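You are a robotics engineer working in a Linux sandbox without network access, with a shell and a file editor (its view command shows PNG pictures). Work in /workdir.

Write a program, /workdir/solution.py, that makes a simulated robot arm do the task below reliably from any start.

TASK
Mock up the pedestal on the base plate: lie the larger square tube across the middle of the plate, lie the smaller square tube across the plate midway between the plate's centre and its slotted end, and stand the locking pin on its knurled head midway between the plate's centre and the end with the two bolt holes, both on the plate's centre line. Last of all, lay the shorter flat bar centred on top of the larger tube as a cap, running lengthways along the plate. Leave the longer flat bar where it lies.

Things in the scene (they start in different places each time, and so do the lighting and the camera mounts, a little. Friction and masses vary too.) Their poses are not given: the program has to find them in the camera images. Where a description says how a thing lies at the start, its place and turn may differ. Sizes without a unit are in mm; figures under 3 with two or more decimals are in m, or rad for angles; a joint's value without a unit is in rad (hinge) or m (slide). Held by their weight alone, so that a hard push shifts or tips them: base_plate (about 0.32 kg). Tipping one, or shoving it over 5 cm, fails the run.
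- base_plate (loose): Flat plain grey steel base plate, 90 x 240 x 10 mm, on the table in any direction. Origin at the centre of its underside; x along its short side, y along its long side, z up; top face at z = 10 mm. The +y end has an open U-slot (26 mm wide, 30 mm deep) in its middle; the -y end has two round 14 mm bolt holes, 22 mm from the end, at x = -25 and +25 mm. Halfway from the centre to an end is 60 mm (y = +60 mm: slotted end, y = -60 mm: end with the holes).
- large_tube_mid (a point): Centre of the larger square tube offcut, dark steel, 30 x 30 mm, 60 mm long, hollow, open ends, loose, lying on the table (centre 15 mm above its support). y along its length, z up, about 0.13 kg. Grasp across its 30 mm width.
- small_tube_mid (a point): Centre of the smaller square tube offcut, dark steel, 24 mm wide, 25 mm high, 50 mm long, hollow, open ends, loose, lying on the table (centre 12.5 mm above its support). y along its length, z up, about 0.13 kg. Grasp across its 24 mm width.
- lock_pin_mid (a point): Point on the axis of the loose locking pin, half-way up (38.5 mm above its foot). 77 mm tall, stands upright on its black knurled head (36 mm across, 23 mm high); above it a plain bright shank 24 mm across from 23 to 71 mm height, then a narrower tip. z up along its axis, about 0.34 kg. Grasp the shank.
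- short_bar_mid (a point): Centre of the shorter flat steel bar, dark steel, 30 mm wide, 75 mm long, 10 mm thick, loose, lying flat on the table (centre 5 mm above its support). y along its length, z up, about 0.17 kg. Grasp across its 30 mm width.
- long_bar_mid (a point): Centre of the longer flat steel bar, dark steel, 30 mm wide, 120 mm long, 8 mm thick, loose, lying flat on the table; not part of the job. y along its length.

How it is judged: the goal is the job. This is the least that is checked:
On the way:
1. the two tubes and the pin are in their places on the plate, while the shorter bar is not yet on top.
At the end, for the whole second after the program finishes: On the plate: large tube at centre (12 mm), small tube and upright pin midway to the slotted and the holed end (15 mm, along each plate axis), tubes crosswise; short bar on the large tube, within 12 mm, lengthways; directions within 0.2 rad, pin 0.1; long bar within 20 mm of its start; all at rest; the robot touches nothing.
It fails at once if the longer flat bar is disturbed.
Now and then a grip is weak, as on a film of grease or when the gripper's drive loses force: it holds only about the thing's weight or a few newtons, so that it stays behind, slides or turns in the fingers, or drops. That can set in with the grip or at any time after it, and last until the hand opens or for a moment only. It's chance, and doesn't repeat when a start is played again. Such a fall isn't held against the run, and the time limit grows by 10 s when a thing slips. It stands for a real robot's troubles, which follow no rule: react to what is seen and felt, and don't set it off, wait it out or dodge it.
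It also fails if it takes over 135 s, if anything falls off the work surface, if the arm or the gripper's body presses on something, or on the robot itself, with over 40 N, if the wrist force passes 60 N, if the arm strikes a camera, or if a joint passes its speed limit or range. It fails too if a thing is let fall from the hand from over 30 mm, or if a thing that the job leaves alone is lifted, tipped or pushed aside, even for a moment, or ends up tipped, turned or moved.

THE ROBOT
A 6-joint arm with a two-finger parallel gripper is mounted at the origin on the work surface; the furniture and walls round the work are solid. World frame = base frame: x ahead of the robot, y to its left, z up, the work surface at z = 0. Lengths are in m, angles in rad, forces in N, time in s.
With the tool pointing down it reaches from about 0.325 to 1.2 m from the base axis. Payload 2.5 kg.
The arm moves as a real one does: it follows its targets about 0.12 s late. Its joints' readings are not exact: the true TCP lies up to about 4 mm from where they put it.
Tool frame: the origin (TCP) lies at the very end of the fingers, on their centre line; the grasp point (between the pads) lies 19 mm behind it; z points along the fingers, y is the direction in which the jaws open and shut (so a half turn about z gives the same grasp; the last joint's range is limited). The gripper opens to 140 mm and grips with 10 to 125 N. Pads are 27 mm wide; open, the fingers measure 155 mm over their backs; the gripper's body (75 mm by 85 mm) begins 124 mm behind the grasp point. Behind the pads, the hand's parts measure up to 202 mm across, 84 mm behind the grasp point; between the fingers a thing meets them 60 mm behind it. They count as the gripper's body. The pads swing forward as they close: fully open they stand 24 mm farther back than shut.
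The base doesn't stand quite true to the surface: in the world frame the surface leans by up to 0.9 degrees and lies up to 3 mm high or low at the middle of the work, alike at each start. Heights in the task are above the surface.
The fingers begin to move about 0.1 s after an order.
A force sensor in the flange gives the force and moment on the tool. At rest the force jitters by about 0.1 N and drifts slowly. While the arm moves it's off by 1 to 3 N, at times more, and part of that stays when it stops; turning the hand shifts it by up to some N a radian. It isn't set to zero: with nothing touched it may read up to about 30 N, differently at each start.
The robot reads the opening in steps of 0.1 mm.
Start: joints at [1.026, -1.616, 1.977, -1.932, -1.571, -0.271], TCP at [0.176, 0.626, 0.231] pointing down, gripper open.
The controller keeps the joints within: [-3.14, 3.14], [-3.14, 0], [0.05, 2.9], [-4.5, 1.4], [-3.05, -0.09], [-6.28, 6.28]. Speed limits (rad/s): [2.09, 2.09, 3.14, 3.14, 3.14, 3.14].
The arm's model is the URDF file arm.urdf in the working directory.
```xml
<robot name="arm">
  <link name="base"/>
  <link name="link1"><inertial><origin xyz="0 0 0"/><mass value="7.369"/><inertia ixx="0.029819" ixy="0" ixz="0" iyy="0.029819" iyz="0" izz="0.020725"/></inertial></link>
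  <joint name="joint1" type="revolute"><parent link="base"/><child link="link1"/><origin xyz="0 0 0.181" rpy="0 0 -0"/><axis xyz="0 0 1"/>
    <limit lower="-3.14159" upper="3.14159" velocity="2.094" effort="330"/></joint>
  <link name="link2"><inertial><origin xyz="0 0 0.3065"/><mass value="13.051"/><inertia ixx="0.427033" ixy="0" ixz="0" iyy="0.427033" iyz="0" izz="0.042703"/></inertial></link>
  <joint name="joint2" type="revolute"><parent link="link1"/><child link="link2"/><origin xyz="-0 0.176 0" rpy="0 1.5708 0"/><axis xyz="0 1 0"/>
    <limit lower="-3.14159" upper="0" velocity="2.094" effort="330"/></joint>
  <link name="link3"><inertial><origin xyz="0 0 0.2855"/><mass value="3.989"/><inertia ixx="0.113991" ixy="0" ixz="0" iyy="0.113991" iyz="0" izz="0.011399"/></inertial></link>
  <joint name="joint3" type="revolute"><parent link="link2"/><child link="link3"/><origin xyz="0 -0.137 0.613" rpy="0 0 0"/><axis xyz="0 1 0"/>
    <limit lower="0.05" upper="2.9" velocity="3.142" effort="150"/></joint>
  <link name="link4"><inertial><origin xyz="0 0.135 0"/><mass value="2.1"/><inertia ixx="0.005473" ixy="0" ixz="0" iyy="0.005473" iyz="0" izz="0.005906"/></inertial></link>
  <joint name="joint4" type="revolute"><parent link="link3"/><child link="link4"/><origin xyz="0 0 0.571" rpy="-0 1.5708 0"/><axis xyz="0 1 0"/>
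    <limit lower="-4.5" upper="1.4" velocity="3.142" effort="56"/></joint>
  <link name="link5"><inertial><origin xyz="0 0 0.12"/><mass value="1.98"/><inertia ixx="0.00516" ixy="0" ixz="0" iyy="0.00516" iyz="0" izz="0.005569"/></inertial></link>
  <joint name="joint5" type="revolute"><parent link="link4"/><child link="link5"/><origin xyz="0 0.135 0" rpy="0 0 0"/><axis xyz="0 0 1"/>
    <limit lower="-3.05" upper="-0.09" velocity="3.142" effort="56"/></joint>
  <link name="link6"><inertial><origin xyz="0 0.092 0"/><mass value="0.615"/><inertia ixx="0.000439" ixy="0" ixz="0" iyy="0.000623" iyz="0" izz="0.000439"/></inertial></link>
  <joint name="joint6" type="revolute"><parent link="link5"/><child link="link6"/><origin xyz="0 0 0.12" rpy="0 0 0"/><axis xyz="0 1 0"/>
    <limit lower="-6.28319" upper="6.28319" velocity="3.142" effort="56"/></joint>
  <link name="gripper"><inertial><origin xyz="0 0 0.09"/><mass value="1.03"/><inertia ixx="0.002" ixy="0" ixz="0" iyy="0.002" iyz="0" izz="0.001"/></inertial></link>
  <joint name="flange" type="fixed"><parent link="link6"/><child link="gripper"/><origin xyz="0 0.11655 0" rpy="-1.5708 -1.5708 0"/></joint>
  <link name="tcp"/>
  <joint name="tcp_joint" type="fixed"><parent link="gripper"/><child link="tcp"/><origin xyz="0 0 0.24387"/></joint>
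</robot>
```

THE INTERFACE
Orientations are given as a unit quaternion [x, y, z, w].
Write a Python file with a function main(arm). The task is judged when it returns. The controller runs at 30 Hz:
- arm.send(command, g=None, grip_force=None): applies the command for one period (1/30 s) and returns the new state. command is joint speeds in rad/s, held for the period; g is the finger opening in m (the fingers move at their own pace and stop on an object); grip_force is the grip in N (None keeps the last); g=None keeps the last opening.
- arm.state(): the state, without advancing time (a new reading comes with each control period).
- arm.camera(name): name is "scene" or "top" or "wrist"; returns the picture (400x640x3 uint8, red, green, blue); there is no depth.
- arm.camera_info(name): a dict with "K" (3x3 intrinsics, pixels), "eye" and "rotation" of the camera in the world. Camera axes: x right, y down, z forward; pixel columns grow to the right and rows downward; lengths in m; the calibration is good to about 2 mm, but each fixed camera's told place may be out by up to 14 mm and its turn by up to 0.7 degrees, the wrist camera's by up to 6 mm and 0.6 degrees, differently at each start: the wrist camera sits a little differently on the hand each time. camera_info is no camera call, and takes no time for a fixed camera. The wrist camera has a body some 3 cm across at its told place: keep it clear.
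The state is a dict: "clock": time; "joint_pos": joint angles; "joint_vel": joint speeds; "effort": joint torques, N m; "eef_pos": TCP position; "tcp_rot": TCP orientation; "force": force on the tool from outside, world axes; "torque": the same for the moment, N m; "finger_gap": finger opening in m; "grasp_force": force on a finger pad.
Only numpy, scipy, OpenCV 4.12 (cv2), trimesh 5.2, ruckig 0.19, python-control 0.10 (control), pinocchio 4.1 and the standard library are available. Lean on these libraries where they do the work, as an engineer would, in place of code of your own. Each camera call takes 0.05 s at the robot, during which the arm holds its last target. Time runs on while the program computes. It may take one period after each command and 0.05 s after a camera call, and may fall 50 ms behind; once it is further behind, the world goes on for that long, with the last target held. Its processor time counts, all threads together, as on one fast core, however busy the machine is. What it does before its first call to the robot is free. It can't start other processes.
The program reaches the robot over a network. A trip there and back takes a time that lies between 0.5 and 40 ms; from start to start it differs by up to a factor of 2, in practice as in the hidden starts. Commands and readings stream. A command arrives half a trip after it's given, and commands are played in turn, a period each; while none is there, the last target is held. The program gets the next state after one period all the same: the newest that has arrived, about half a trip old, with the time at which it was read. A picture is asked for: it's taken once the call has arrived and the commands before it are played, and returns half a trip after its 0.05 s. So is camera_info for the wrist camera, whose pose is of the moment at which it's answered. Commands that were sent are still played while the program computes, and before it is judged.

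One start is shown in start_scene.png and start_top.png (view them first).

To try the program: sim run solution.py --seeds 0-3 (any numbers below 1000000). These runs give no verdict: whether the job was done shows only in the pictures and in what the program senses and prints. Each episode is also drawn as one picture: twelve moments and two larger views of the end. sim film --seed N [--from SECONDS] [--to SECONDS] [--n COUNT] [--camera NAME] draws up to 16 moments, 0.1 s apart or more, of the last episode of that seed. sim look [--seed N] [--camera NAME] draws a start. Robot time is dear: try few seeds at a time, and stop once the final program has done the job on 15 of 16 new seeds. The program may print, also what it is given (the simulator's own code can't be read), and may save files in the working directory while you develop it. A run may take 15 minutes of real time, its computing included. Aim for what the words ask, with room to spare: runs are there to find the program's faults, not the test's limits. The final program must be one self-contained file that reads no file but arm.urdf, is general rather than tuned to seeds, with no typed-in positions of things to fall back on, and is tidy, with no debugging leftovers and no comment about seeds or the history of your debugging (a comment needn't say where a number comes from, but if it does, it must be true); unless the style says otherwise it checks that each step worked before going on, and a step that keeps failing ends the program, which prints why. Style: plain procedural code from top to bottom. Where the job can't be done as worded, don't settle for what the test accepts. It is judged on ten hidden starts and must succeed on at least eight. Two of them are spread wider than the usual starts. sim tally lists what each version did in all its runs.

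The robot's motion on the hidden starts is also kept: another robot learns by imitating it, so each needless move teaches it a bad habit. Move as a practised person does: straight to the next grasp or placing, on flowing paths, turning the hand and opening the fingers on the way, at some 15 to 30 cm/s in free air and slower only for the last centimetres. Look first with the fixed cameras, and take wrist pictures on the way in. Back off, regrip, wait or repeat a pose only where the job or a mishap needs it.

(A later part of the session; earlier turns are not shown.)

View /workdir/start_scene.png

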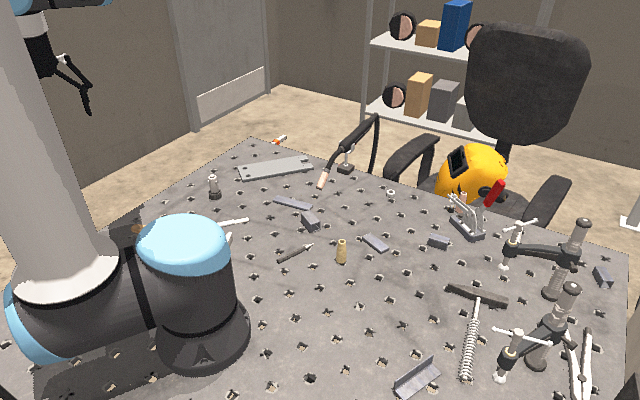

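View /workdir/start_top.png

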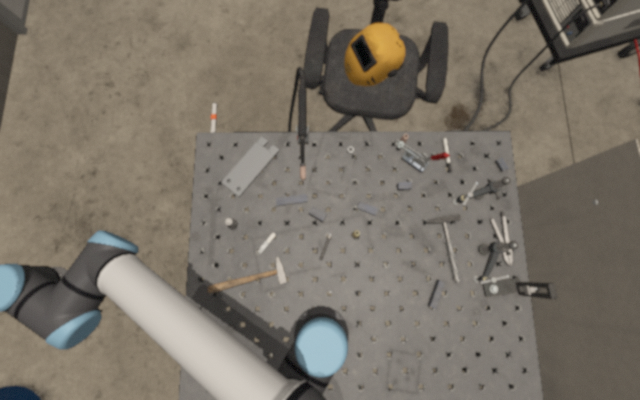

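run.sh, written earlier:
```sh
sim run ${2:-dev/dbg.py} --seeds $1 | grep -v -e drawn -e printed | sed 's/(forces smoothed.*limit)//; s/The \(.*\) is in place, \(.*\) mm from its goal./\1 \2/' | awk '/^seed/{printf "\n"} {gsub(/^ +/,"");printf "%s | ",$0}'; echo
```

```bash
cd /workdir; cat dev/a_head.py dev/c_motion.py
```

```bash
cd /workdir; cat dev/d_job.py; cat dev/run.sh dev/z_debug.py dev/inj.py
```

```bash
cd /workdir; cat dev/b_vision.py; sim tally | tail -40
```

```text
"""Mock up the pedestal: two tubes and a pin on the base plate, then the short bar as a cap.

The fixed cameras find the parts, the wrist camera refines each pose on the way in and checks
each placing on the way out. All geometry is in the table frame (z = 0 on the work surface).
A part's pose is a 4x4 matrix with its origin in the part's middle; the hand's pose is the
vector (x, y, z, yaw, pitch) of its TCP.
"""
import contextlib
import itertools
import time
from types import SimpleNamespace

import cv2
import numpy as np
import pinocchio as pin
from scipy.optimize import linear_sum_assignment
from scipy.spatial.distance import cdist
from scipy.spatial.transform import Rotation

cv2.setNumThreads(1)
X, Y, Z = np.eye(3)


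class Mishap(Exception):
    """A step went wrong, and has to be tried again."""


class Contact(Mishap):
    """The hand met something on its way down, and has stopped."""


class WeakGrip(Mishap):
    """The part began to slip as it was lifted."""


# ---------------------------------------------------------------- the parts

PLATE, LARGE, SMALL, PIN, CAP, LONG = (
    "base plate", "large tube", "small tube", "locking pin", "short bar", "long bar")
SIZE = {PLATE: np.array([0.090, 0.240, 0.010]), LARGE: np.array([0.030, 0.060, 0.030]),
        SMALL: np.array([0.024, 0.050, 0.025]), PIN: np.array([0.024, 0.024, 0.077]),
        CAP: np.array([0.030, 0.075, 0.010]), LONG: np.array([0.030, 0.120, 0.008])}
STEEL = [LARGE, SMALL, CAP, LONG]           # dark steel, which looks bluer than the table
HEAD_RADIUS, HEAD_TOP, SHANK_TOP = 0.018, 0.023 - 0.0385, 0.071 - 0.0385

# ---------------------------------------------------------------- the cell

# The work surface in the robot's frame, measured by touching it with the fingertips.
TABLE = np.eye(4)
TABLE[:3, :3] = Rotation.from_rotvec([-0.00904, -0.00055, 0]).as_matrix()
TABLE[2, 3] = -0.0003
FROM_BASE = np.linalg.inv(TABLE)
WORK_AREA = ((0.21, 0.73), (-0.48, 0.50))   # the range of x and of y in which parts are looked for

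# The bench's own equipment, which the hand keeps clear of, as (radius, chain of points) in mm.
TORCH = 12, [(556, 60, 28), (596, 60, 57), (640, 60, 87), (690, 60, 97)]
BRASS_NOZZLE = 11, [(345, -128, 0), (345, -128, 48)]
EQUIPMENT = [
    TORCH, BRASS_NOZZLE,
    (24, [(725, 60, 20), (715, 60, 97), (900, 60, 100)]),                    # torch stand and handle
    (11, [(715, -320, 0), (715, -320, 52)]),                                 # copper nozzle
    (14, [(675, -120, 0), (675, -120, 1)]),                                  # nut
    (24, [(645, -340, 5), (610, -385, 5), (615, -380, 60)]),                 # toggle clamp
    (15, [(682, -308, 0), (682, -308, 70), (610, -390, 80), (588, -417, 200)]),  # its arm and handle
    (14, [(385, -400, 10), (400, -520, 10), (392, -465, 10), (170, -490, 10)]),  # chipping hammer
    (45, [(445, -535, 130), (495, -600, 200), (290, -600, 200)]),            # post clamps
    (8, [(275, 230, 3), (350, 170, 3)]),                                     # chalk
    (6, [(255, 5, 4), (355, -40, 4)]),                                       # scriber
    (16, [(255, 160, 12), (195, 155, 12), (150, 410, 10)]),                  # hammer
]


# ---------------------------------------------------------------- the job

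# Each part's middle in the plate's frame, and its turn about z. The cap goes over the large tube.
GOALS = {LARGE: ((0, 0, 0.020), np.pi / 2), SMALL: ((0, 0.060, 0.0175), np.pi / 2),
         PIN: ((0, -0.060, 0.0435), 0), CAP: ((0, 0, 0.040), 0)}
TIP_BELOW_MIDDLE = {LARGE: 0.011, SMALL: 0.0085, PIN: 0.0105, CAP: 0.0032}     # where the fingertips go
PLACE_TOLERANCE = {LARGE: 0.007, SMALL: 0.008, PIN: 0.008, CAP: 0.007}
TURN_TOLERANCE = 0.1
TRIES, TIME_TO_STOP = 5, 128

PERIOD = 1 / 30
SPEED, TURN_SPEED, RAMP = 0.27, 1.5, 0.4    # in free air: m/s, rad/s, and s to get up to speed
GATE = 0.018                                # how far above a part, or its place, the last approach begins
# A light grip lets a part give way in the fingers if it lands early; an off-centre hold needs a firmer one.
GRIP, FIRM_GRIP = 16.0, 26.0
BUMP_FORCE, TOUCH_FORCE = 8.0, 3.0

# How far round its last known pose a part is looked for: once seen from the wrist, before that, and failing that.
CLOSE, ROUGH, WIDE = 0.012, 0.02, 0.035
# Scores of a fit: enough for the plate, for a part where it is expected, for one that has moved, and beyond doubt.
PLATE_SEEN, SEEN, FOUND, CERTAIN = 0.2, 0.3, 0.37, 0.46

# ---------------------------------------------------------------- motion

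MODEL = pin.buildModelFromUrdf("arm.urdf")
DATA, TCP = MODEL.createData(), MODEL.getFrameId("tcp")

# The robot's side of things. The hand's path is `base` plus the smooth `glides`, which may overlap.
bot = SimpleNamespace(arm=None, state=None, joints=None, base=None, glides=[], now=0.0, busy_since=0.0,
                      gap=0.14, grip=GRIP, width=0.03, held=None, forces=[], touch_limit=np.inf, K=None, mount=None)
where = {}      # each part's pose
doubt = {}      # how far off that may be
lost = set()    # the parts that have to be searched for
home = {}       # where each part was first taken from
aside = set()   # the part that is in another's way, and goes back there for now


def hand_frame(pose):
    return frame(pose[:3], turn(Z, pose[3]) @ turn(Y, pose[4]) @ turn(X, np.pi))


def hand_pose(hand, near_yaw):
    yaw = np.arctan2(hand[0, 1], -hand[1, 1])
    fingers = turn(Z, -yaw) @ hand[:3, 2]
    return np.r_[hand[:3, 3], near_yaw + wrap(yaw - near_yaw, 2 * np.pi), np.arctan2(-fingers[0], -fingers[2])]


def told_frame(position, quaternion):
    return FROM_BASE @ frame(position, Rotation.from_quat(quaternion).as_matrix())


def hand_at(joints):
    pin.framesForwardKinematics(MODEL, DATA, joints)
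    return FROM_BASE @ DATA.oMf[TCP].homogeneous


def solve_joints(pose, joints, rounds=3):
    target = TABLE @ hand_frame(pose)
    for _ in range(rounds):
        jacobian = pin.computeFrameJacobian(MODEL, DATA, joints, TCP, pin.LOCAL_WORLD_ALIGNED)
        hand = TABLE @ hand_at(joints)
        error = np.r_[target[:3, 3] - hand[:3, 3], pin.log3(target[:3, :3] @ hand[:3, :3].T)]
        change = jacobian.T @ np.linalg.solve(jacobian @ jacobian.T + 1e-5 * np.eye(6), error)
        joints = np.clip(joints + change / max(1, abs(change).max() / 0.5),
                         MODEL.lowerPositionLimit + 0.03, MODEL.upperPositionLimit - 0.03)
    return joints


def reachable(pose):
    """Whether the arm can take the pose, with its wrist well clear of its base."""
    hand = hand_frame(pose)
    wrist = apply(hand, -0.36 * Z)
    return np.hypot(*wrist[:2]) > 0.33 and np.allclose(hand_at(solve_joints(pose, bot.joints, 12)), hand, atol=0.001)


def glide(change, start, duration, ramp=RAMP):
    """A move by `change` at an even speed, with smooth ends."""
    return SimpleNamespace(change=np.r_[change, np.zeros(5 - len(change))], start=start,
                           duration=duration, ramp=min(ramp, duration / 2), end=start + duration)


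def path_at(when, glides):
    def ramped(t, ramp):
        u = min(max(t / ramp, 0), 1)
        return ramp * (u ** 3 - u ** 4 / 2) + max(t - ramp, 0)

    pose = bot.base.copy()
    for g in glides:
        t, even = when - g.start, g.duration - g.ramp
        pose += g.change * (ramped(t, g.ramp) - ramped(t - even, g.ramp)) / even
    return pose


def path_end():
    """When and where the planned path ends."""
    end = max([bot.now] + [g.end for g in bot.glides])
    return end, path_at(end, bot.glides)


def step():
    """Plays one period of the path."""
    bot.now += PERIOD
    bot.base = path_at(bot.now, [g for g in bot.glides if g.end <= bot.now])
    bot.glides = [g for g in bot.glides if g.end > bot.now]
    speeds = (solve_joints(path_at(bot.now, bot.glides), bot.joints) - bot.joints) / PERIOD
    speeds /= max(1, np.max(abs(speeds) / MODEL.velocityLimit) / 0.8)
    bot.joints = bot.joints + speeds * PERIOD
    bot.state = bot.arm.send(speeds, bot.gap, bot.grip)
    bot.busy_since = time.process_time()
    feel_contact()
    if bot.held:
        feel_grip(bot.held)


def sinking():
    """How far the hand still is above its target."""
    return hand_at(bot.state["joint_pos"])[2, 3] - path_at(bot.now, bot.glides)[2]


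def halt(back_off=0.0):
    """Gives up the planned path, and stops the hand at the height that it has reached."""
    bot.base, bot.glides, bot.touch_limit = path_at(bot.now, bot.glides), [], np.inf
    bot.base[2] = hand_at(bot.state["joint_pos"])[2, 3] + back_off


def feel_contact():
    """Stops the hand at once if, on its way down, the upward force rises past the limit."""
    bot.forces = bot.forces[-10:] + [bot.state["force"][2]]
    if bot.forces[-1] - np.median(bot.forces) > bot.touch_limit and sinking() > 0:
        halt(0.0003 if bot.held else 0.0015)
        raise Contact("the hand came down on something")


def feel_grip(held):
    """A firm grip keeps its opening and force. Any change means that the part has moved in the fingers."""
    closed_by, force = held.gap - bot.state["finger_gap"], bot.state["grasp_force"]
    part = hand_at(bot.state["joint_pos"]) @ held.in_hand
    carried = np.hypot(*(part - where[held.name])[:2, 3])
    if closed_by > 0.004:
        bot.held, bot.gap, doubt[held.name] = None, bot.width + 0.014, ROUGH
        if sinking() > 0.002:
            halt(0.002)
        if carried > 0.02:
            where[held.name] = part
            lost.add(held.name)
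        raise Mishap("it slipped out of the fingers")
    held.slid |= abs(closed_by) > 0.00015 or force < 0.93 * held.force
    if held.lifting and carried < 0.005 and (closed_by > 0.00025 or force < 0.6 * bot.grip):
        held.lifting = False
        halt(0.002)
        raise WeakGrip("the grip was weak")


def keep_moving():
    """Called amid long computations, so that the arm doesn't stall."""
    if bot.glides and time.process_time() - bot.busy_since > 0.018:
        step()


def run_until(when):
    while bot.now < when - PERIOD / 2:
        step()


def brake():
    """Gives up the planned path and comes smoothly to rest."""
    here, ramp = path_at(bot.now, bot.glides), 0.25
    change = (here - path_at(bot.now - PERIOD, bot.glides)) / PERIOD * ramp
    bot.base, bot.glides = here - change / 2, [glide(change, bot.now - ramp, 2 * ramp, ramp)]


def pads_back(gap):
    """How far the fingertips stand behind the TCP: the pads swing on 100 mm links."""
    return 0.1 - np.sqrt(0.1 ** 2 - (gap / 2 - 0.005) ** 2)


def hand_boxes(gap):
    """The hand as boxes (low corner, high corner) in the tool frame."""
    y, z = gap / 2, -pads_back(gap)
    finger = [((-0.014, y, z - 0.042), (0.014, y + 0.008, z)),
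              ((-0.014, y, z - 0.068), (0.014, y + 0.018, z - 0.042)),
              ((-0.019, y, z - 0.100), (0.019, y + 0.033, z - 0.068))]
    other = [((low[0], -high[1], low[2]), (high[0], -low[1], high[2])) for low, high in finger]
    wide = max(0.065, y + 0.025)
    return np.array(finger + other + [((-0.019, -wide, -0.21), (0.019, wide, z - 0.100)),      # links
                                      ((-0.038, -0.043, -0.30), (0.038, 0.043, -0.143)),       # body
                                      ((0.048, -0.043, -0.245), (0.090, -0.003, -0.203)),      # camera
                                      ((-0.065, -0.065, -0.45), (0.065, 0.065, -0.27))])       # wrist


def obstacles(*but):
    return np.vstack([EQUIPMENT_BALLS] + [balls(name, where[name]) for name in where if name not in {*but, *lost}])


def clearance(pose, gap, things, load=None):
    """The least distance from the hand, and from the part (name, pose in the hand) that it holds, to the balls."""
    hand = hand_frame(pose)
    things = things[np.hypot(*(things[:, :2] - pose[:2]).T) < 0.15 + 0.45 * abs(pose[4])]
    bodies = [(hand, hand_boxes(gap))]
    if load:
        half = np.maximum(SIZE[load[0]] / 2, HEAD_RADIUS if load[0] == PIN else 0)
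        bodies.append((hand @ load[1], np.array([(-half, half)])))
    least = 0.1
    for body, boxes in bodies:
        points = ((things[:, :3] - body[:3, 3]) @ body[:3, :3])[:, None]
        beyond = np.maximum(boxes[:, 0] - points, points - boxes[:, 1])
        distance = np.linalg.norm(np.maximum(beyond, 0), axis=-1) + np.minimum(beyond.max(axis=-1), 0)
        least = (distance - things[:, 3:]).min(initial=least)
    return least


def travel(goal, gap, name):
    """Adds an arc to `goal`, for handling the named part: up, across and down in one flowing move,
    as low as the things in the way allow. Returns the move across."""
    _, here = path_end()
    change = goal - here
    things = obstacles(name) if bot.held else obstacles()
    load = (name, bot.held.in_hand) if bot.held else None
    across = RAMP + max(np.hypot(*change[:2]) / SPEED, np.hypot(change[3], 2 * change[4]) / TURN_SPEED, 0.2)
    line = np.linspace(here[:2], goal[:2], 21)
    nearest = line[np.hypot(*line.T).argmin()]      # the arc bows out where it would pass too near the base
    bow = nearest * max(0, min(0.38, np.hypot(*here[:2]), np.hypot(*goal[:2])) / np.hypot(*nearest) - 1)
    at_ends = [clearance(pose, gap, things, load) for pose in (path_at(bot.now, bot.glides), goal)]
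    best = None
    for extra, overlap in ((0, 1), (0.025, 1), (0.025, 0.6), (0.05, 0.8), (0.08, 0.7), (0.12, 0.5), (0.12, 0)):
        height = max(here[2], goal[2] + 0.035) + extra
        rise, fall = height - here[2], height - goal[2]
        up, down = RAMP + max(rise / 0.18, 0.3), RAMP + max(fall / 0.16, 0.4)
        start = bot.now + PERIOD + (1 - overlap) * up
        down_from = max(start + across - overlap * (down - 0.4), bot.now + 0.5 * up * (rise > 0))
        glides = [glide(change * (1, 1, 0, 1, 1), start, across),
                  glide(bow, start, 0.6 * across, across), glide(-bow, start + 0.4 * across, 0.6 * across, across),
                  glide((0, 0, rise), bot.now + PERIOD, up), glide((0, 0, -fall), down_from, down)]
        spare = 1
        for when in np.linspace(start, start + across, 8 + int(across / 0.12)):
            pose = path_at(when, bot.glides + glides)
            wanted = min(0.028, at_ends[0] + 0.3 * np.hypot(*(pose - here)[:2]),
                         at_ends[1] + 0.3 * np.hypot(*(pose - goal)[:2]))
            spare = min(spare, clearance(pose, gap, things, load) - wanted)
        if best is None or spare > best[0]:
            best = spare, glides
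        if spare > -0.003:
            break
    bot.glides += best[1]
    bot.touch_limit = BUMP_FORCE
    return best[1][0]


def steer(goal):
    """Bends the rest of the path sideways so that it ends over `goal`. Returns the size of the bend."""
    change = (goal - path_end()[1]) * (1, 1, 0, 1, 1)
    size = np.hypot(*change[:2]) + 0.04 * abs(change[3])
    bot.glides.append(glide(change, bot.now, 0.3 + 12 * size))
    return size


def go_down(height, bend, creep=0.0, creep_speed=0.009):
    """The last approach, which follows on from the arc once the hand is lined up.
    It goes down to `height`, then creeps on by `creep`, feeling for contact."""
    end, pose = path_end()
    drop, lined_up = pose[2] - height, bot.now + 20 * max(bend - 0.003, 0)
    down_by = max(end, lined_up)
    if abs(drop) > 0.001:
        bot.glides.append(glide((0, 0, -drop), max(lined_up, end - RAMP), RAMP + max(drop / 0.11, 0.25)))
        down_by = bot.glides[-1].end
    if creep:
        bot.glides.append(glide((0, 0, -creep), max(bot.now, down_by - 0.3), 0.15 + creep / creep_speed, 0.15))
    give_up = path_end()[0] + 0.5
    while bot.now < give_up and (bot.glides or sinking() > (0.0003 if creep else 0.002)):
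        bot.touch_limit = TOUCH_FORCE if creep and bot.now > down_by else BUMP_FORCE
        step()
    bot.touch_limit = np.inf


def rise_to(height):
    rise = height - path_end()[1][2]
    if rise > 0:
        bot.glides.append(glide((0, 0, rise), bot.now, RAMP + max(rise / 0.15, 0.4)))
```

```text

# ---------------------------------------------------------------- looking from the wrist

def wrist_view():
    """A wrist picture with the camera's pose at the moment it was taken, and the hand masked out."""
    before = bot.state
    picture = bot.arm.camera("wrist")
    after = bot.arm.state()
    bot.busy_since = time.process_time()
    share = np.clip(1 - 0.05 / max(after["clock"] - before["clock"], 0.05), 0, 1)
    hand = hand_at(before["joint_pos"] + share * (after["joint_pos"] - before["joint_pos"]))
    view = make_view(picture, bot.K, hand @ bot.mount)
    view.hand = hand
    near_hand = cover(view, [apply(hand, box(low - 0.003, high + 0.003))
                             for state in (before, after) for low, high in hand_boxes(state["finger_gap"])[:7]])
    bright = view.layers[..., 1]
    black = near_hand & (bright < np.percentile(bright[::4, ::4][near_hand[::4, ::4]], 30) + 0.6)
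    view.layers[..., 2] = 1 - cv2.dilate(black.astype(np.uint8), np.ones((5, 5), np.uint8))
    keep_moving()
    return view


def refine(name, view, enough):
    """Updates a part's pose from a wrist picture. Says whether it was there, or None if it is out of view."""
    swing = 0.05 if name == PLATE else 0 if stands_upright(name) else 0.15
    found = fit(LOOKS[name], where[name], view, doubt[name], swing)
    if found.share < 0.45:
        return None
    if found.score >= enough:
        where[name], doubt[name] = found.pose, CLOSE
    return bool(found.score >= enough)


def confirm(name, complaint):
    """Takes a close look at a part that should be under the hand."""
    view = wrist_view()
    if not refine(name, view, SEEN):
        doubt[name] = WIDE
        if not refine(name, view, FOUND):
            lost.add(name)
            raise Mishap(complaint)


def yaw_of(pose):
    return np.arctan2(pose[1, 0], pose[0, 0])


def stands_upright(name):
    return name == PIN and where[name][2, 2] > 0.9


def corners_of(name, pose):
    return apply(pose, np.vstack([piece[0] for piece in LOOKS[name]]))


def top_of(name):
    return corners_of(name, where[name])[:, 2].max()


def ground(points, name):
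    """The height of what lies under each point, for the named part to rest on."""
    heights = np.zeros(len(points))
    for other in where.keys() - {name, PIN, *lost}:
        local = (points - where[other][:2, 3]) @ where[other][:2, :2]
        heights = np.maximum(heights, top_of(other) * np.all(abs(local) < SIZE[other][:2] / 2, axis=1))
    return heights


def at_rest(name, spot, yaw, on_end):
    """A part's pose at a spot: stood on end, or lying with its length bridging the two points that bear it."""
    length = SIZE[name].max()
    laid_down = turn(X, -np.pi / 2) if name == PIN else np.eye(3)
    if on_end:
        return frame((*spot, ground(spot[None], name)[0] + length / 2), turn(Z, yaw) @ turn(X, np.pi / 2) @ laid_down)
    along = np.linspace(-length / 2, length / 2 - 0.006 * (name == PIN), 24)
    depth = np.where(along < HEAD_TOP, HEAD_RADIUS, SIZE[PIN][0] / 2) if name == PIN else SIZE[name][2] / 2
    axis = ground(spot + along[:, None] * turn(Z, yaw)[:2, 1], name) + depth
    behind, ahead = np.meshgrid(np.flatnonzero(along < 0), np.flatnonzero(along > 0))
    slopes = (axis[ahead] - axis[behind]) / (along[ahead] - along[behind])
    heights = axis[behind] - slopes * along[behind]
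    i = heights.argmax()
    return frame((*spot, heights.flat[i]), turn(Z, yaw) @ turn(X, np.arctan(slopes.flat[i])) @ laid_down)


def fit_at_rest(name, pose, on_end, view, reach, swing):
    """Fits a part that lies or stands on whatever is under it."""
    swing *= not (name == PIN and on_end)
    for reach, swing in ((reach, swing), (0.012, min(swing, 0.15)), (0.004, min(swing, 0.05))):
        found = fit(LOOKS[name], pose, view, reach, swing)
        pose = at_rest(name, found.pose[:2, 3], yaw_of(found.pose), on_end)
        if found.score < 0.25:
            break
    found.score *= found.share > 0.6
    return found


def in_work_area(spot):
    return all(low < value < high for value, (low, high) in zip(spot, WORK_AREA))


def search(name, view):
    """Looks for a part in any posture, outwards from where it last was. Returns the best fit."""
    last, upright = where[name], stands_upright(name)
    best = fit_at_rest(name, at_rest(name, last[:2, 3], yaw_of(last), upright), upright, view, CLOSE, 0.3)
    best.score += 0.07 * (np.linalg.norm((best.pose - last)[:3, 3]) < 0.006)      # likeliest, it hasn't moved
    best_distance = 0
    offsets = sorted(itertools.product(np.arange(-3, 4) * 0.05, repeat=2), key=np.linalg.norm)
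    for offset, on_end in itertools.product(offsets, [False] if name == CAP else [False, True]):
        spot, distance = last[:2, 3] + offset, np.linalg.norm(offset)
        if best.score > CERTAIN and distance > best_distance + 0.025:
            break
        if not in_work_area(spot):
            continue
        level = frame((*spot, ground(spot[None], name)[0])) @ at_rest(name, np.zeros(2), 0, on_end)
        found = fit_at_rest(name, level, on_end, view, 0.028, np.pi if name == PIN else np.pi / 2)
        found.score -= 0.06 * (on_end and name != PIN)      # a tube seldom lands on its end
        position = found.pose[:3, 3]
        free = np.min(np.linalg.norm(EQUIPMENT_BALLS[:, :3] - position, axis=1) - EQUIPMENT_BALLS[:, 3]) > 0.01
        if (found.score > best.score and free and in_work_area(position)
                and (name == PIN or likeness(name, found.pose, view) > 0.35)):
            best, best_distance = found, distance
    return best


def without_known_parts(view, missing):
    """The view with the known parts and the plate's edges masked out, lest they be taken for the missing part."""
    known = where.keys() - {PLATE, *lost} - ({LARGE} if missing == CAP else set())
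    mask = cover(view, [corners_of(other, where[other]) for other in known]).astype(np.uint8)
    prongs = box((-0.045, 0.090, 0.005), (0.045, 0.120, 0.005))
    for vertices in (LOOKS[PLATE][0][0], LOOKS[PLATE][1][0], prongs):
        pixels = project(view, apply(where[PLATE], vertices))
        cv2.polylines(mask, [cv2.convexHull(np.round(pixels).astype(np.int32))], True, 1, 2)
    layers = view.layers.copy()
    layers[mask > 0, 2] = 0
    return SimpleNamespace(layers=layers, K=view.K, pose=view.pose)


def find(name, attempt):
    """Looks from above, with the fingers out of the way, for a lost part and for any that it has knocked."""
    _, pose = path_end()
    back = 0.08 * (attempt % 2)
    spot = where[name][:2, 3] - back * turn(Z, pose[3])[:2, 0]
    spot *= max(1, 0.36 / np.hypot(*spot))
    across = travel(np.r_[spot, 0.15 + back / 2, pose[3], 0], 0.12, name)
    run_until(across.start + 0.3)
    bot.gap = 0.12
    run_until(path_end()[0] + 0.15)
    view = wrist_view()
    refine(PLATE, view, PLATE_SEEN)
    for other in GOALS.keys() - lost:
        if np.linalg.norm((where[other] - where[name])[:2, 3]) < 0.15 and refine(other, view, FOUND) is False:
            lost.add(other)
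    while lost:     # the clearest find is taken first, and masked out like the other known parts
        finds = {missing: search(missing, without_known_parts(view, missing)) for missing in lost}
        clearest = max(finds, key=lambda missing: finds[missing].score)
        if finds[clearest].score < (FOUND if attempt < 2 else SEEN):
            if name in lost:
                raise Mishap("it is nowhere to be seen")
            return
        where[clearest], doubt[clearest] = finds[clearest].pose, CLOSE
        lost.remove(clearest)


# ---------------------------------------------------------------- picking and placing

def goal_of(name):
    if name in aside:
        return home[name]
    position, yaw = GOALS[name]
    goal = where[PLATE] @ frame(position, turn(Z, yaw))
    if name == CAP:
        goal[:2, 3] = where[LARGE][:2, 3]
    return goal


def misplacement(name):
    """How far a part is from its goal: distance and angle."""
    off = np.linalg.inv(goal_of(name)) @ where[name]
    return np.linalg.norm(off[:3, 3]), np.arccos(min(1, off[2, 2] if name == PIN else abs(off[1, 1])))


def in_place(name):
    distance, angle = misplacement(name)
    return name not in lost and distance < PLACE_TOLERANCE[name] and angle < TURN_TOLERANCE


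def holds(name, fallen):
    """Ways to hold a part, plainest first: (the axis gripped along, slant to its z axis, shift along it, fuss)."""
    if fallen:
        return [(0, slant, 0, 0) for slant in (0.8, -0.8, 1.15, -1.15)]
    slants, shift = (0, 0.2, -0.2, 0.4, -0.4), 0.27 * SIZE[name][1]
    if name == PIN:
        return [(0, slant, 0, 0) for slant in slants]
    return ([(0, slant, by, 1.5 * (by != 0)) for slant in slants for by in (0, shift, -shift)]
            + [(1, slant, 0, 4) for slant in slants[:3]])


def grasps(name, axis, slant, shift):
    """The hand's frames, in the part's, for one way of holding it. They are all alike to the part."""
    yaw = 0 if axis else np.pi / 2
    if abs(slant) < 0.5:
        tip = shift * Y - Z * (TIP_BELOW_MIDDLE[name] - 0.0135 * abs(np.sin(slant)))
    else:
        tip = 0.004 * Z + 0.005 * hand_frame((0, 0, 0, yaw, slant))[:3, 2]
    spins = 12 if name == PIN else 2
    return [frame((0, 0, 0), turn(Z, 2 * np.pi * i / spins)) @ hand_frame((*tip, yaw, slant)) for i in range(spins)]


def awkwardness(pose, gap, things, load=None):
    """What counts against a hand pose: lack of room on the way down to it, its slant, and being out of reach."""
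    keep_moving()
    if abs(pose[4]) > 1.25 or not reachable(pose):
        return np.inf
    room = min(clearance(pose + (0, 0, rise, 0, 0), gap, things, load) for rise in (0, 0.02, 0.045))
    return 800 * max(0, 0.006 - room) + 5 * abs(pose[4])


def within_reach(*poses):
    return all(reachable(pose) for a, b in itertools.pairwise(poses) for pose in np.linspace(a, b, 6))


def plan_grasp(name):
    """Chooses how to take a part and how to set it down, for room first and then for the least turning.
    The hand slants, or grips off centre or end to end, only to dodge something or to right a fallen part."""
    _, here = path_end()
    bottom = corners_of(name, where[name])[:, 2].min()
    at_pick = obstacles(name, *[other for other in where if top_of(other) < bottom + 0.002])
    at_place = obstacles(name, PLATE, *[LARGE] * (name == CAP))
    fallen = where[name][2, 2] < 0.7
    best = SimpleNamespace(cost=np.inf, awkward=np.inf)
    for axis, slant, shift, fuss in holds(name, fallen):
        if best.awkward <= fuss + 10 * abs(slant) * (not fallen) + 0.1:
            continue
        width, picks, places = SIZE[name][axis], [], []
        for grasp in grasps(name, axis, slant, shift):
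            if abs((where[name] @ grasp)[2, 1]) < 0.05:     # the jaws have to be level
                pose = hand_pose(where[name] @ grasp, here[3])
                picks.append((grasp, pose, awkwardness(pose, width + 0.024, at_pick), width + 0.024))
                if picks[-1][2] > 5 * abs(pose[4]):
                    picks.append((grasp, pose, 1 + awkwardness(pose, width + 0.014, at_pick), width + 0.014))
            pose = hand_pose(goal_of(name) @ grasp, here[3])
            places.append((grasp, pose, awkwardness(pose, width + 0.014, at_place, (name, np.linalg.inv(grasp)))))
        for (grasp, start, at_start, gap), (release, end, at_end) in itertools.product(picks, places):
            end = np.r_[end[:3], start[3] + wrap(end[3] - start[3], 2 * np.pi), end[4]]
            awkward = fuss + at_start + at_end
            cost = awkward + abs(start[3] - here[3]) + abs(end[3] - start[3]) + max(0, abs(end[3]) - 2)
            if cost < best.cost and (not fallen or within_reach(here, start, end)):
                best = SimpleNamespace(cost=cost, awkward=awkward, grasp=grasp, release=release, width=width,
                                       gap=gap, grip=FIRM_GRIP if fallen or shift else GRIP)
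    if best.cost == np.inf:
        raise Mishap("it lies out of the hand's reach")
    return best


def close_fingers():
    start = bot.state["finger_gap"]
    bot.gap, gaps = 0.0, []
    while len(gaps) < 45 and not (len(gaps) > 3 and abs(gaps[-1] - gaps[-2]) < 0.00015 and gaps[-1] < start - 0.002):
        step()
        gaps.append(bot.state["finger_gap"])
    return gaps[-1]


def let_go():
    bot.held, bot.gap = None, max(bot.gap, bot.width + 0.014)
    give_up = bot.now + 1
    while bot.state["finger_gap"] < bot.width + 0.004 and bot.now < give_up:
        step()


def pick(name):
    """Takes a part. If it has been thrown about, or room is short, the fingers feel their way down beside it."""
    plan = plan_grasp(name)

    def target():
        return hand_pose(where[name] @ plan.grasp, path_end()[1][3])

    across = travel(np.r_[target()[:2], top_of(name) + GATE, target()[3:]], plan.gap, name)
    run_until(across.start + 0.25)
    bot.gap, bot.grip, bot.width = plan.gap, plan.grip, plan.width
    run_until(across.end - 0.05)
    confirm(name, "it isn't where it was seen")
    strayed = np.linalg.norm((where[name] - home.setdefault(name, where[name]))[:3, 3]) > 0.015
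    pose = target()
    height = pose[2] - pads_back(plan.width)
    creep = min(top_of(name) + 0.008 - height, 0.035) if strayed or plan.awkward > 4 else 0
    try:
        go_down(height + creep, steer(pose), creep, 0.016)
    except Contact:
        if bot.base[2] > pose[2] + SIZE[name].min() / 3:
            lost.add(name)
            raise
    gap = close_fingers()
    if abs(gap - plan.width) > 0.003:
        lost.add(name)
        raise Mishap(f"the fingers closed to {gap * 1000:.0f} mm")

    hand = hand_at(bot.state["joint_pos"])
    in_hand = np.linalg.inv(plan.grasp)
    in_hand[:3, 3] = (np.linalg.inv(hand) @ where[name])[:3, 3] * (1, 0, 1)     # the jaws have centred it
    bot.held = SimpleNamespace(name=name, in_hand=in_hand, spin=plan.release @ np.linalg.inv(plan.grasp),
                               gap=gap, force=bot.state["grasp_force"], slid=False, lifting=True,
                               taken_at=path_end()[1])
    rise_to(hand[2, 3] + 0.055)
    run_until(bot.now + 0.3)


def place(name):
    held = bot.held

    def target():
        return hand_pose(goal_of(name) @ held.spin @ np.linalg.inv(held.in_hand), path_end()[1][3])

    try:
        across = travel(target() + (0, 0, GATE, 0, 0), bot.width, name)
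        run_until(across.end - 0.05)
        held.lifting = False
        view = wrist_view()
        view.layers[cover(view, [corners_of(name, view.hand @ held.in_hand)]), 2] = 0
        if not refine(PLATE, view, PLATE_SEEN) and doubt[PLATE] > CLOSE:
            doubt[PLATE] = WIDE
            raise Mishap("the plate isn't where it was seen")
        pose = target()
        if held.slid:       # it hangs lower than it was taken, so feel for the support all the way
            go_down(pose[2] + GATE, steer(pose), creep=GATE + 0.008, creep_speed=0.018)
        else:
            go_down(pose[2] + 0.002, steer(pose), creep=0.01)
    except Contact:
        short = bot.base - target()
        if np.hypot(*short[:2]) > 0.005 or (short[2] > 0.012 and not held.slid):
            raise
    where[name], doubt[name] = hand_frame(bot.base) @ held.in_hand, CLOSE
    where[name][2, 3] = goal_of(name)[2, 3]
    let_go()
    rise_to(top_of(name) + 0.045)
    run_until(bot.now + 0.42)
    confirm(name, "it isn't where it was set down")
    if not in_place(name):
        raise Mishap("it came to lie out of place")


def recover(name, mishap):
    """Gets the hand clear after a mishap. A part that slipped as it was lifted is put back first."""
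    if isinstance(mishap, WeakGrip):
        with contextlib.suppress(Mishap):
            taken_at = bot.held.taken_at
            steer(taken_at)
            go_down(bot.base[2], 0, max(bot.base[2] - taken_at[2], 0.001), 0.03)
        bot.held = None
    brake()
    bot.touch_limit = np.inf
    if not bot.held:
        let_go()
    rise_to(path_end()[1][2] + 0.04 if bot.held else min(top_of(name), 0.09) + 0.05)
    run_until(path_end()[0] - 0.25)


def next_part():
    """The part to handle next: the first that isn't in place, unless a later one has come to lie in its way."""
    if bot.held:
        return bot.held.name
    aside.clear()
    to_do = [name for name in GOALS if not in_place(name)]
    if not to_do or lost:
        return next((name for name in GOALS if name in lost), None)
    first = to_do[0]
    spots = np.vstack([balls(first, where[first]), balls(first, goal_of(first))])[:, :2]
    for other in to_do[1:] + [CAP] * (first == LARGE):
        if other in home and cdist(spots, balls(other, where[other])[:, :2]).min() < 0.022:
            if np.linalg.norm((where[other] - home[other])[:2, 3]) > 0.02:
                aside.add(other)
                return other
    return first


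def first_look():
    """Finds the parts with the fixed cameras, and calibrates the wrist camera. Returns those it can't make out."""
    views = {}
    for camera in ("top", "scene", "wrist"):
        info = bot.arm.camera_info(camera)
        views[camera] = make_view(bot.arm.camera(camera), info["K"], told_frame(info["eye"], info["rotation"]))
    views["wrist"].pose = np.linalg.inv(hand_at(bot.joints)) @ views["wrist"].pose
    bot.K, bot.mount = views["wrist"].K, wrist_mount(views["wrist"])
    finds = survey(views["top"], views["scene"])
    for name, found in finds.items():
        where[name], doubt[name] = found.pose, ROUGH
    return [name for name, found in finds.items() if found.score < 0.5]


def main(arm):
    bot.arm, bot.state = arm, arm.state()
    bot.joints = bot.state["joint_pos"]
    bot.base = hand_pose(hand_at(bot.joints), 0)
    if unseen := first_look():
        print("Stopping: the fixed cameras don't show the", " or the ".join(unseen))
        return

    mishaps = {name: [] for name in GOALS}
    while name := next_part():
        if len(mishaps[name]) >= TRIES or bot.state["clock"] > TIME_TO_STOP:
            print(f"Stopping: the {name} is not in place;", mishaps[name][-1] if mishaps[name] else "time is up")
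            break
        try:
            if name in lost:
                find(name, max(0, len(mishaps[name]) - 1))
            elif bot.held:
                place(name)
                print(f"The {name} is {'set aside' if aside else 'in place'}, "
                      f"{misplacement(name)[0] * 1000:.1f} mm from its goal.")
            else:
                pick(name)
        except Mishap as mishap:
            print(f"At {bot.state['clock']:.1f} s, {name}: {mishap}.")
            mishaps[name].append(mishap)
            with contextlib.suppress(Mishap):
                recover(name, mishap)
    else:
        print("The pedestal is done.")
    with contextlib.suppress(Mishap):
        run_until(path_end()[0] + 0.15)
sim run ${2:-dev/dbg.py} --seeds $1 | grep -v -e drawn -e printed | sed 's/(forces smoothed.*limit)//; s/The \(.*\) is in place, \(.*\) mm from its goal./\1 \2/' | awk '/^seed/{printf "\n"} {gsub(/^ +/,"");printf "%s | ",$0}'; echo

import pickle
_L=SimpleNamespace(steps=[],fits=[],views=[],surv=None)
_step,_fit,_mv,_main,_survey=step,fit,make_view,main,survey
def step():
    try:_step()
    finally:_L.steps.append((bot.now,path_at(bot.now,bot.glides),bot.state,bot.gap,bot.held and bot.held.name))
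def make_view(p,K,pose):
    v=_mv(p,K,pose);v.i=len(_L.views);_L.views.append([p,K,pose.copy(),bot.state['clock'],v]);return v
def fit(pieces,guess,view,*a,**k):
    r=_fit(pieces,guess,view,*a,**k)
    if len(_L.views)>3:_L.fits.append((len(_L.views)-1,[n for n in LOOKS if LOOKS[n] is pieces][0],guess.copy(),r.pose.copy(),r.score,r.share))
    return r
def survey(*a):
    r=_survey(*a);_L.surv={n:(r[n].pose.copy(),r[n].score) for n in r};return r
def main(arm):
    k='%05d'%(abs(arm.camera_info('scene')['eye'][0])*1e5);print('key',k)
    try:_main(arm)
    finally:
        for v in _L.views: v[4]=np.packbits(v[4].layers[...,2]>.99)
        pickle.dump(vars(_L),open(f'data/run_{k}.pkl','wb'))

_pg=plan_grasp
def plan_grasp(n):
    t=time.process_time();b=_pg(n)
    if b.awkward>.1:print('  plan',n,round(b.awkward,2),b.gap,'slant',np.arccos(-b.grasp[2,2]).round(2),round(time.process_time()-t,2))
    return b
_lg=let_go
def let_go():
    n=bot.held and bot.held.name
    if bot.held: print('  down',n,round(((hand_at(bot.state['joint_pos'])@bot.held.in_hand)[2,3]-goal_of(n)[2,3])*1e3,1),'slid' if bot.held.slid else '')
    _lg()

_done=set();_place=place;_st2=step;_T=[None]
def step():
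    if _T[0] and bot.held and bot.now>_T[0]:
        _T[0]=None;bot.gap=0.05;_L.reclose=bot.now+0.2;h=bot.held;print('  inject drop',h.name,bot.state['eef_pos'].round(3))
    if getattr(_L,'reclose',None) and bot.now>_L.reclose: bot.gap=0;_L.reclose=None
    _st2()
def place(n):
    if n in DROP and n not in _done:
        _done.add(n)
        if n==PIN and TOPPLE:
            run_until(path_end()[0]);p=path_end()[1];s=np.sign(np.cos(p[3]))*TOPPLE
            bot.held.lifting=False;bot.glides.append(glide((0,0,-.04,0,.75*s),bot.now,1.3));run_until(bot.now+1.5);bot.held=None;bot.gap=.06;run_until(bot.now+.5)
            bot.glides.append(glide((0,0,.08,0,-.75*s),bot.now,1.3));run_until(bot.now+1.3);lost.add(n);raise Mishap('toppled')
        d=np.hypot(*(goal_of(n)-where[n])[:2,3]);_T[0]=bot.now+DROP[n]*(0.4+d/SPEED)
    _place(n)
```

```text
# ---------------------------------------------------------------- geometry

def turn(axis, angle):
    return pin.exp3(np.asarray(axis, float) * angle)


def frame(position, rotation=np.eye(3)):
    pose = np.eye(4)
    pose[:3, :3], pose[:3, 3] = rotation, position
    return pose


def apply(pose, points):
    return points @ pose[:3, :3].T + pose[:3, 3]


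def wrap(angle, period):
    return (angle + period / 2) % period - period / 2


def box(low, high):
    return np.array(list(itertools.product(*zip(low, high))), float)


def discs(radius, heights, x=0.0, y=0.0):
    return np.array([(x + radius * np.cos(a), y + radius * np.sin(a), z)
                     for z in heights for a in np.arange(16) * np.pi / 8])


def equipment_balls():
    """The bench's equipment as rows of (x, y, z, radius)."""
    return np.array([(*point, radius) for radius, chain in EQUIPMENT for a, b in zip(chain, chain[1:])
                     for point in np.linspace(a, b, 2 + int(np.linalg.norm(np.subtract(a, b)) / radius))]) / 1000


def part_balls(name):
    """A part as rows of (x, y, z, radius) in its own frame."""
    if name == PIN:
        return np.array([(0, 0, z, HEAD_RADIUS) for z in (-0.034, -0.022)]
                        + [(0, 0, z, SIZE[PIN][0] / 2 + 0.001) for z in np.linspace(-0.01, 0.028, 6)])
    radius = 0.004
    axes = [np.linspace(radius - half, half - radius, 1 + int(half / 0.006)) for half in SIZE[name] / 2]
    return np.array([(*point, radius + 0.001) for point in itertools.product(*axes)])


EQUIPMENT_BALLS = equipment_balls()
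PART_BALLS = {name: part_balls(name) for name in SIZE}


def balls(name, pose):
    return np.c_[apply(pose, PART_BALLS[name][:, :3]), PART_BALLS[name][:, 3]]


# ---------------------------------------------------------------- vision

def looks(name):
    """A part as convex pieces: (vertices, solid, weights). The weights say how a piece's outline
    shows: bluer inside than outside, brighter inside, or just any step in brightness."""
    half = SIZE[name] / 2
    top_face = box(half * (-1, -1, 1), half)
    if name == PLATE:
        top = half[2]
        return [(top_face, False, (0.4, 0.6, 0)),
                (box((-0.013, 0.090, top), (0.013, 0.120, top)), False, (-0.4, -0.6, 0)),
                (discs(0.007, [top], -0.025, -0.098), False, (0, -1, 0)),
                (discs(0.007, [top], 0.025, -0.098), False, (0, -1, 0))]
    if name == PIN:
        return [(discs(HEAD_RADIUS, [-half[2], HEAD_TOP]), True, (0, -0.7, 0.3)),
                (discs(half[0], [HEAD_TOP, SHANK_TOP]), True, (0, 0.1, 0.9)),
                (discs(half[0], [SHANK_TOP]), False, (0, 0.35, 0.25))]
    return [(box(-half, half), True, (0.8, 0, 0.3)), (top_face, False, (0, 0, 0.25))]


LOOKS = {name: looks(name) for name in SIZE}
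# From afar, what tells the pin from the bench's tools is its bright top.
LOOKS_FROM_AFAR = {**LOOKS, PIN: [(*piece[:2], weights) for piece, weights
                                  in zip(LOOKS[PIN], [(0, -0.8, 0.2), (0, 0, 0.4), (0, 1.3, 0)])]}


def make_view(picture, K, pose):
    """A picture as blueness and log brightness, which shadows only shift, and a mask of what counts."""
    logs = np.log(cv2.GaussianBlur(picture.astype(np.float32), (0, 0), 0.7) + 4)
    layers = cv2.transform(logs, np.array([[-0.5, -0.5, 1], [1 / 3, 1 / 3, 1 / 3], [0, 0, 0]]))
    layers[..., 2] = 1
    return SimpleNamespace(layers=layers, K=K, pose=pose)


def project(view, points):
    rays = (points - view.pose[:3, 3]) @ (view.pose[:3, :3] @ view.K.T)
    return (rays[..., :2] / np.maximum(rays[..., 2:], 1e-3)).astype(np.float32)


def sample(view, pixels):
    return cv2.remap(view.layers, np.asarray(pixels, np.float32), None, cv2.INTER_LINEAR)


def cover(view, bodies):
    """The pixels that some convex bodies cover."""
    mask = np.zeros(view.layers.shape[:2], np.uint8)
    for vertices in bodies:
        cv2.fillConvexPoly(mask, cv2.convexHull(np.clip(project(view, vertices), -5000, 5000).astype(np.int32)), 1)
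    return mask > 0


def outline(pieces, pose, view):
    """Points along the pieces' outlines, with their outward normals in the picture and their weights."""
    found, solids = [], []
    for vertices, solid, weights in pieces:
        world = apply(pose, vertices)
        pixels = project(view, world)
        start = cv2.convexHull(pixels, returnPoints=False)[:, 0]
        end = np.roll(start, -1)
        sides = pixels[end] - pixels[start]
        lengths = np.hypot(*sides.T) + 1e-6
        normals = sides[:, ::-1] * (1, -1) / lengths[:, None]
        count = int(np.clip(lengths.sum() / 3, 10, 90))
        along = np.interp((np.arange(count) + 0.5) / count * lengths.sum(),
                          np.r_[0, np.cumsum(lengths)], np.arange(len(start) + 1))
        side = along.astype(int)
        points = world[start[side]] + (along - side)[:, None] * (world[end[side]] - world[start[side]])
        found.append((points, normals[side], np.tile(weights, (count, 1)) * lengths.sum() / count, solid))
        if solid:
            solids.append((normals, np.sum(normals * pixels[start], axis=1)))
    rows = []
    for points, normals, weights, solid in found:
        keep = np.ones(len(points), bool)
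        if solid and len(solids) > 1:
            for faces, offsets in solids:
                keep &= (project(view, points) @ faces.T - offsets).max(axis=1) > -0.5
        rows.append((points[keep], normals[keep], weights[keep]))
    return [np.concatenate(column) for column in zip(*rows)]


def match(pieces, pose, view, shifts, width):
    """How well the outline fits the picture at each shift of the pose, and the share of it in view."""
    points, normals, weights = outline(pieces, pose, view)
    pixels = project(view, points + shifts[:, None])
    inside, outside = sample(view, pixels - width * normals), sample(view, pixels + width * normals)
    seen = (inside[..., 2] > 0.99) & (outside[..., 2] > 0.99)
    blue, bright = inside[..., 0] - outside[..., 0], inside[..., 1] - outside[..., 1]
    blue, bright = seen * blue / (abs(blue) + 0.03), seen * bright / (abs(bright) + 0.15)
    total = blue @ weights[:, 0] + bright @ weights[:, 1] + abs(bright) @ weights[:, 2]
    size = abs(weights).sum(axis=1)
    share = seen @ size / size.sum()
    return total / size.sum() / (0.3 + 0.7 * share), share


def fit(pieces, guess, view, reach, swing, axes=np.eye(3)):
    """Searches, coarse to fine, for the pose that fits the picture best: shifted by up to `reach`
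    along the first two axes and turned by up to `swing` about the third."""
    pose = guess
    pixel = np.linalg.norm(guess[:3, 3] - view.pose[:3, 3]) / view.K[0, 0]
    radius = max(np.linalg.norm(np.cross(piece[0], guess[:3, :3].T @ axes[2]), axis=1).max()
                 for piece in pieces)
    pitch = max(reach / 7, 1.5 * pixel)
    while True:
        steps = np.arange(-np.ceil(reach / pitch), np.ceil(reach / pitch) + 1) * pitch
        shifts = np.stack(np.meshgrid(steps, steps), -1).reshape(-1, 2) @ axes[:2]
        best = None
        for angle in np.linspace(-swing, swing, 1 + 2 * int(np.ceil(swing * radius / pitch - 1e-6))):
            turned = frame(pose[:3, 3], turn(axes[2], angle) @ pose[:3, :3])
            scores, shares = match(pieces, turned, view, shifts, max(1.5, pitch / pixel))
            strayed = np.linalg.norm(pose[:3, 3] + shifts - guess[:3, 3], axis=1)
            ranks = scores - 0.4 * strayed
            i = ranks.argmax()
            if best is None or ranks[i] > best.rank:
                best = SimpleNamespace(rank=ranks[i], score=scores[i], share=shares[i],
                                       pose=frame(pose[:3, 3] + shifts[i], turned[:3, :3]))
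            keep_moving()
        if pitch < 0.5 * pixel:
            return best
        pose, reach, swing, pitch = best.pose, pitch, min(swing, 0.8 * pitch / radius), pitch / 2.5


def sightings(name, view, count, taken):
    """Poses at which a patch of the part's size stands out from the table, the clearest first.
    None lies in the balls `taken`."""
    cell = 0.006 if name == PLATE else 0.004
    width, length, height = SIZE[name]
    xs, ys = np.arange(*WORK_AREA[0], cell), np.arange(*WORK_AREA[1], cell)
    plan = sample(view, project(view, np.stack(np.meshgrid(xs, ys, [height], indexing="ij"), -1)[:, :, 0]))
    seen = plan[..., 2] > 0.99
    plan -= np.median(plan[seen], axis=0)
    blue, bright = np.clip(plan[..., 0], -0.01, 0.08), np.clip(plan[..., 1], -0.15, 0.5)
    layer = seen * {PLATE: 5 * np.minimum(blue, 0.03) + bright, PIN: bright}.get(name, blue)
    span = np.arange(-int(length / 2 / cell) - 4, int(length / 2 / cell) + 5) * cell
    grid = np.stack(np.meshgrid(span, span, indexing="ij"), -1)
    yaws = np.arange(2) * np.pi / 2 if name == PIN else np.arange(18) * np.pi / 18
    responses = []
    for yaw in yaws:
        local = grid @ turn(Z, yaw)[:2, :2]
        beyond = (abs(local) - (width / 2, length / 2)).max(axis=-1)
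        inner, rim = beyond < 0, (beyond > 0) & (beyond < 0.014)
        flanks = rim & (local[..., 0] > 0), rim & (local[..., 0] < 0)
        responses.append(np.min([cv2.filter2D(layer, -1, inner / inner.sum() - flank / flank.sum())
                                 for flank in flanks], axis=0))
    response = np.min(responses, axis=0) if name == PIN else np.max(responses, axis=0)
    best_yaw = yaws[np.argmax(responses, axis=0)]
    response[response < cv2.dilate(response, np.ones((7, 7)))] = -1
    for x, y, _, radius in taken:
        cv2.circle(response, (int((y - ys[0]) / cell), int((x - xs[0]) / cell)), int(radius / cell), -1, -1)
    poses = []
    for _ in range(count):
        i, j = np.unravel_index(response.argmax(), response.shape)
        poses.append(frame((xs[i], ys[j], height / 2), turn(Z, best_yaw[i, j])))
        cv2.circle(response, (int(j), int(i)), int(0.04 / cell), -1, -1)
    return poses


def likeness(name, pose, view):
    """How well a steel part's silhouette explains the blueness in and round it (a correlation)."""
    corners = project(view, apply(pose, LOOKS[name][0][0]))
    margin = max(6, int(0.022 * view.K[0, 0] / np.linalg.norm(pose[:3, 3] - view.pose[:3, 3])))
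    low = np.floor(corners.min(axis=0)) - margin
    size = (np.ceil(corners.max(axis=0)) + margin - low).astype(int)
    patch = sample(view, np.stack(np.meshgrid(*map(np.arange, size)), -1) + low)
    fine = np.zeros(size[::-1] * 4, np.float32)
    cv2.fillConvexPoly(fine, cv2.convexHull(np.round((corners - low) * 4 + 1.5).astype(np.int32)), 1)
    mask = cv2.GaussianBlur(cv2.resize(fine, size, interpolation=cv2.INTER_AREA), (0, 0), 1)
    near = (cv2.dilate(mask, np.ones((2 * margin - 1,) * 2)) > 0.5) & (patch[..., 2] > 0.99)
    if np.sum(near & (mask > 0.5)) < 5 or np.sum(near & (mask < 0.5)) < 5:
        return 0.0
    blue = patch[..., 0][near]
    blue = np.maximum(blue, np.percentile(blue, 15))
    return np.cov(blue, mask[near])[0, 1] / (np.hypot(blue.std(), 0.008) * mask[near].std())


def register(view):
    """Corrects a fixed camera's told place, so that the two yellow-metal nozzles on the bench appear where they are."""
    nozzles = [np.vstack([discs(radius / 1000, [z / 1000], x / 1000, y / 1000) for x, y, z in chain[:2]])
               for radius, chain in (TORCH, BRASS_NOZZLE)]
    middle = np.vstack(nozzles).mean(axis=0)
    found = fit([(vertices - middle, False, (-1, 0, 0)) for vertices in nozzles], frame(middle), view, 0.04, 0)
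    if found.score > FOUND:
        view.pose[:3, 3] += middle - found.pose[:3, 3]


def survey(top, scene):
    """Finds every part in the two fixed views. Each patch is scored as each part in both views,
    and the parts are then shared out so that no two claim the same patch."""
    def scored(name, guess, reach):
        swing = 0 if name == PIN else 0.15
        above = fit(LOOKS_FROM_AFAR[name], guess, top, 0.012, swing)
        aside = fit(LOOKS_FROM_AFAR[name], above.pose, scene, reach, swing)
        score = above.score + aside.score
        if name in STEEL:
            score = likeness(name, above.pose, top)
            score += max(likeness(name, aside.pose, scene), score - 0.3)    # the arm may hide it from aside
        return SimpleNamespace(score=score, pose=above.pose, aside=aside.pose)

    def best(rows):
        return sorted(rows, key=lambda row: -row.score)

    register(top)
    taken = EQUIPMENT_BALLS + (0, 0, 0, 0.015)
    plate = best(scored(PLATE, guess @ frame((0, 0, 0), turn(Z, flip)), 0.05)
                 for guess in sightings(PLATE, top, 2, taken) for flip in (0, np.pi))[0]
    scene.pose[:3, 3] += plate.pose[:3, 3] - plate.aside[:3, 3]
    long_bar = best(scored(LONG, guess, 0.016) for guess in sightings(LONG, top, 3, taken))[0]
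    taken = np.vstack([taken, balls(PLATE, plate.pose) + (0, 0, 0, 0.01),
                       balls(LONG, long_bar.pose) + (0, 0, 0, 0.015)])
    lock_pin = best(scored(PIN, guess, 0.016) for guess in sightings(PIN, top, 5, taken))[0]
    patches = sightings(LARGE, top, 6, taken)
    names = LARGE, SMALL, CAP
    table = [[scored(name, frame((*patch[:2, 3], SIZE[name][2] / 2), patch[:3, :3]), 0.016)
              for patch in patches] for name in names]
    _, chosen = linear_sum_assignment([[row.score for row in rows] for rows in table], maximize=True)
    return {PLATE: plate, LONG: long_bar, PIN: lock_pin,
            **{name: rows[i] for name, rows, i in zip(names, table, chosen)}}


def wrist_mount(view):
    """Corrects the wrist camera's told pose on the hand, so that the open fingertips appear where they are."""
    tips, seen = np.array([(-0.001, -0.0742, -0.024), (-0.001, 0.0742, -0.024)]), []
    finger = [(box((-0.0128, -0.0037, -0.04), (0.0128, 0.0037, 0)), False, (0, -1, 0))]
    for tip in tips:
        found = fit(finger, frame(tip), view, 0.011, 0)
        if found.score < 0.2:
            return view.pose
        seen.append(found.pose[:3, 3])
    span = seen[1] - seen[0]
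    roll, scale = turn(Z, np.arctan2(span[0], span[1])), np.linalg.norm(span) / (tips[1, 1] - tips[0, 1])
    eye = tips.mean(axis=0) - roll @ (np.mean(seen, axis=0) - view.pose[:3, 3]) / scale
    return frame(eye, roll @ view.pose[:3, :3])

versions 1-4: 23 runs
version 5, dev/dbg.py: 1 runs, on seeds 1; peak wrist force 8 N, highest fall 0 mm, largest shift of a thing to be left alone 0 mm
version 6, dev/dbg.py: 16 runs, on seeds 0-15; peak wrist force 41 N, highest fall 0 mm, largest shift of a thing to be left alone 0 mm
version 7, dev/dbg.py: 4 runs, on seeds 0-3; peak wrist force 17 N, highest fall 0 mm, largest shift of a thing to be left alone 0 mm
version 8, dev/dbg2.py: 2 runs, on seeds 1,3; peak wrist force 65 N, highest fall 71 mm, largest shift of a thing to be left alone 0 mm
version 9, dev/dbg2.py: 2 runs, on seeds 2,7; peak wrist force 15 N, highest fall 5 mm, largest shift of a thing to be left alone 0 mm
version 10, dev/dbg2.py: 2 runs, on seeds 1,3; peak wrist force 12 N, highest fall 36 mm, largest shift of a thing to be left alone 0 mm
version 11, dev/dbg2.py: 2 runs, on seeds 4,6; peak wrist force 4 N, highest fall 92 mm, largest shift of a thing to be left alone 0 mm
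version 12, dev/dbg2.py: 2 runs, on seeds 1,3; peak wrist force 18 N, highest fall 80 mm, largest shift of a thing to be left alone 0 mm
version 13, dev/dbg2.py: 2 runs, on seeds 4,6; peak wrist force 68 N, highest fall 94 mm, largest shift of a thing to be left alone 0 mm
version 14, dev/dbg2.py: 2 runs, on seeds 1,9; peak wrist force 17 N, highest fall 70 mm, largest shift of a thing to be left alone 0 mm
version 15, dev/dbg2.py: 2 runs, on seeds 4,10; peak wrist force 35 N, highest fall 46 mm, largest shift of a thing to be left alone 0 mm
version 16, dev/dbg.py: 12 runs, on seeds 100-111; peak wrist force 21 N, highest fall 0 mm, largest shift of a thing to be left alone 0 mm
The program as it stands hasn't run.
```

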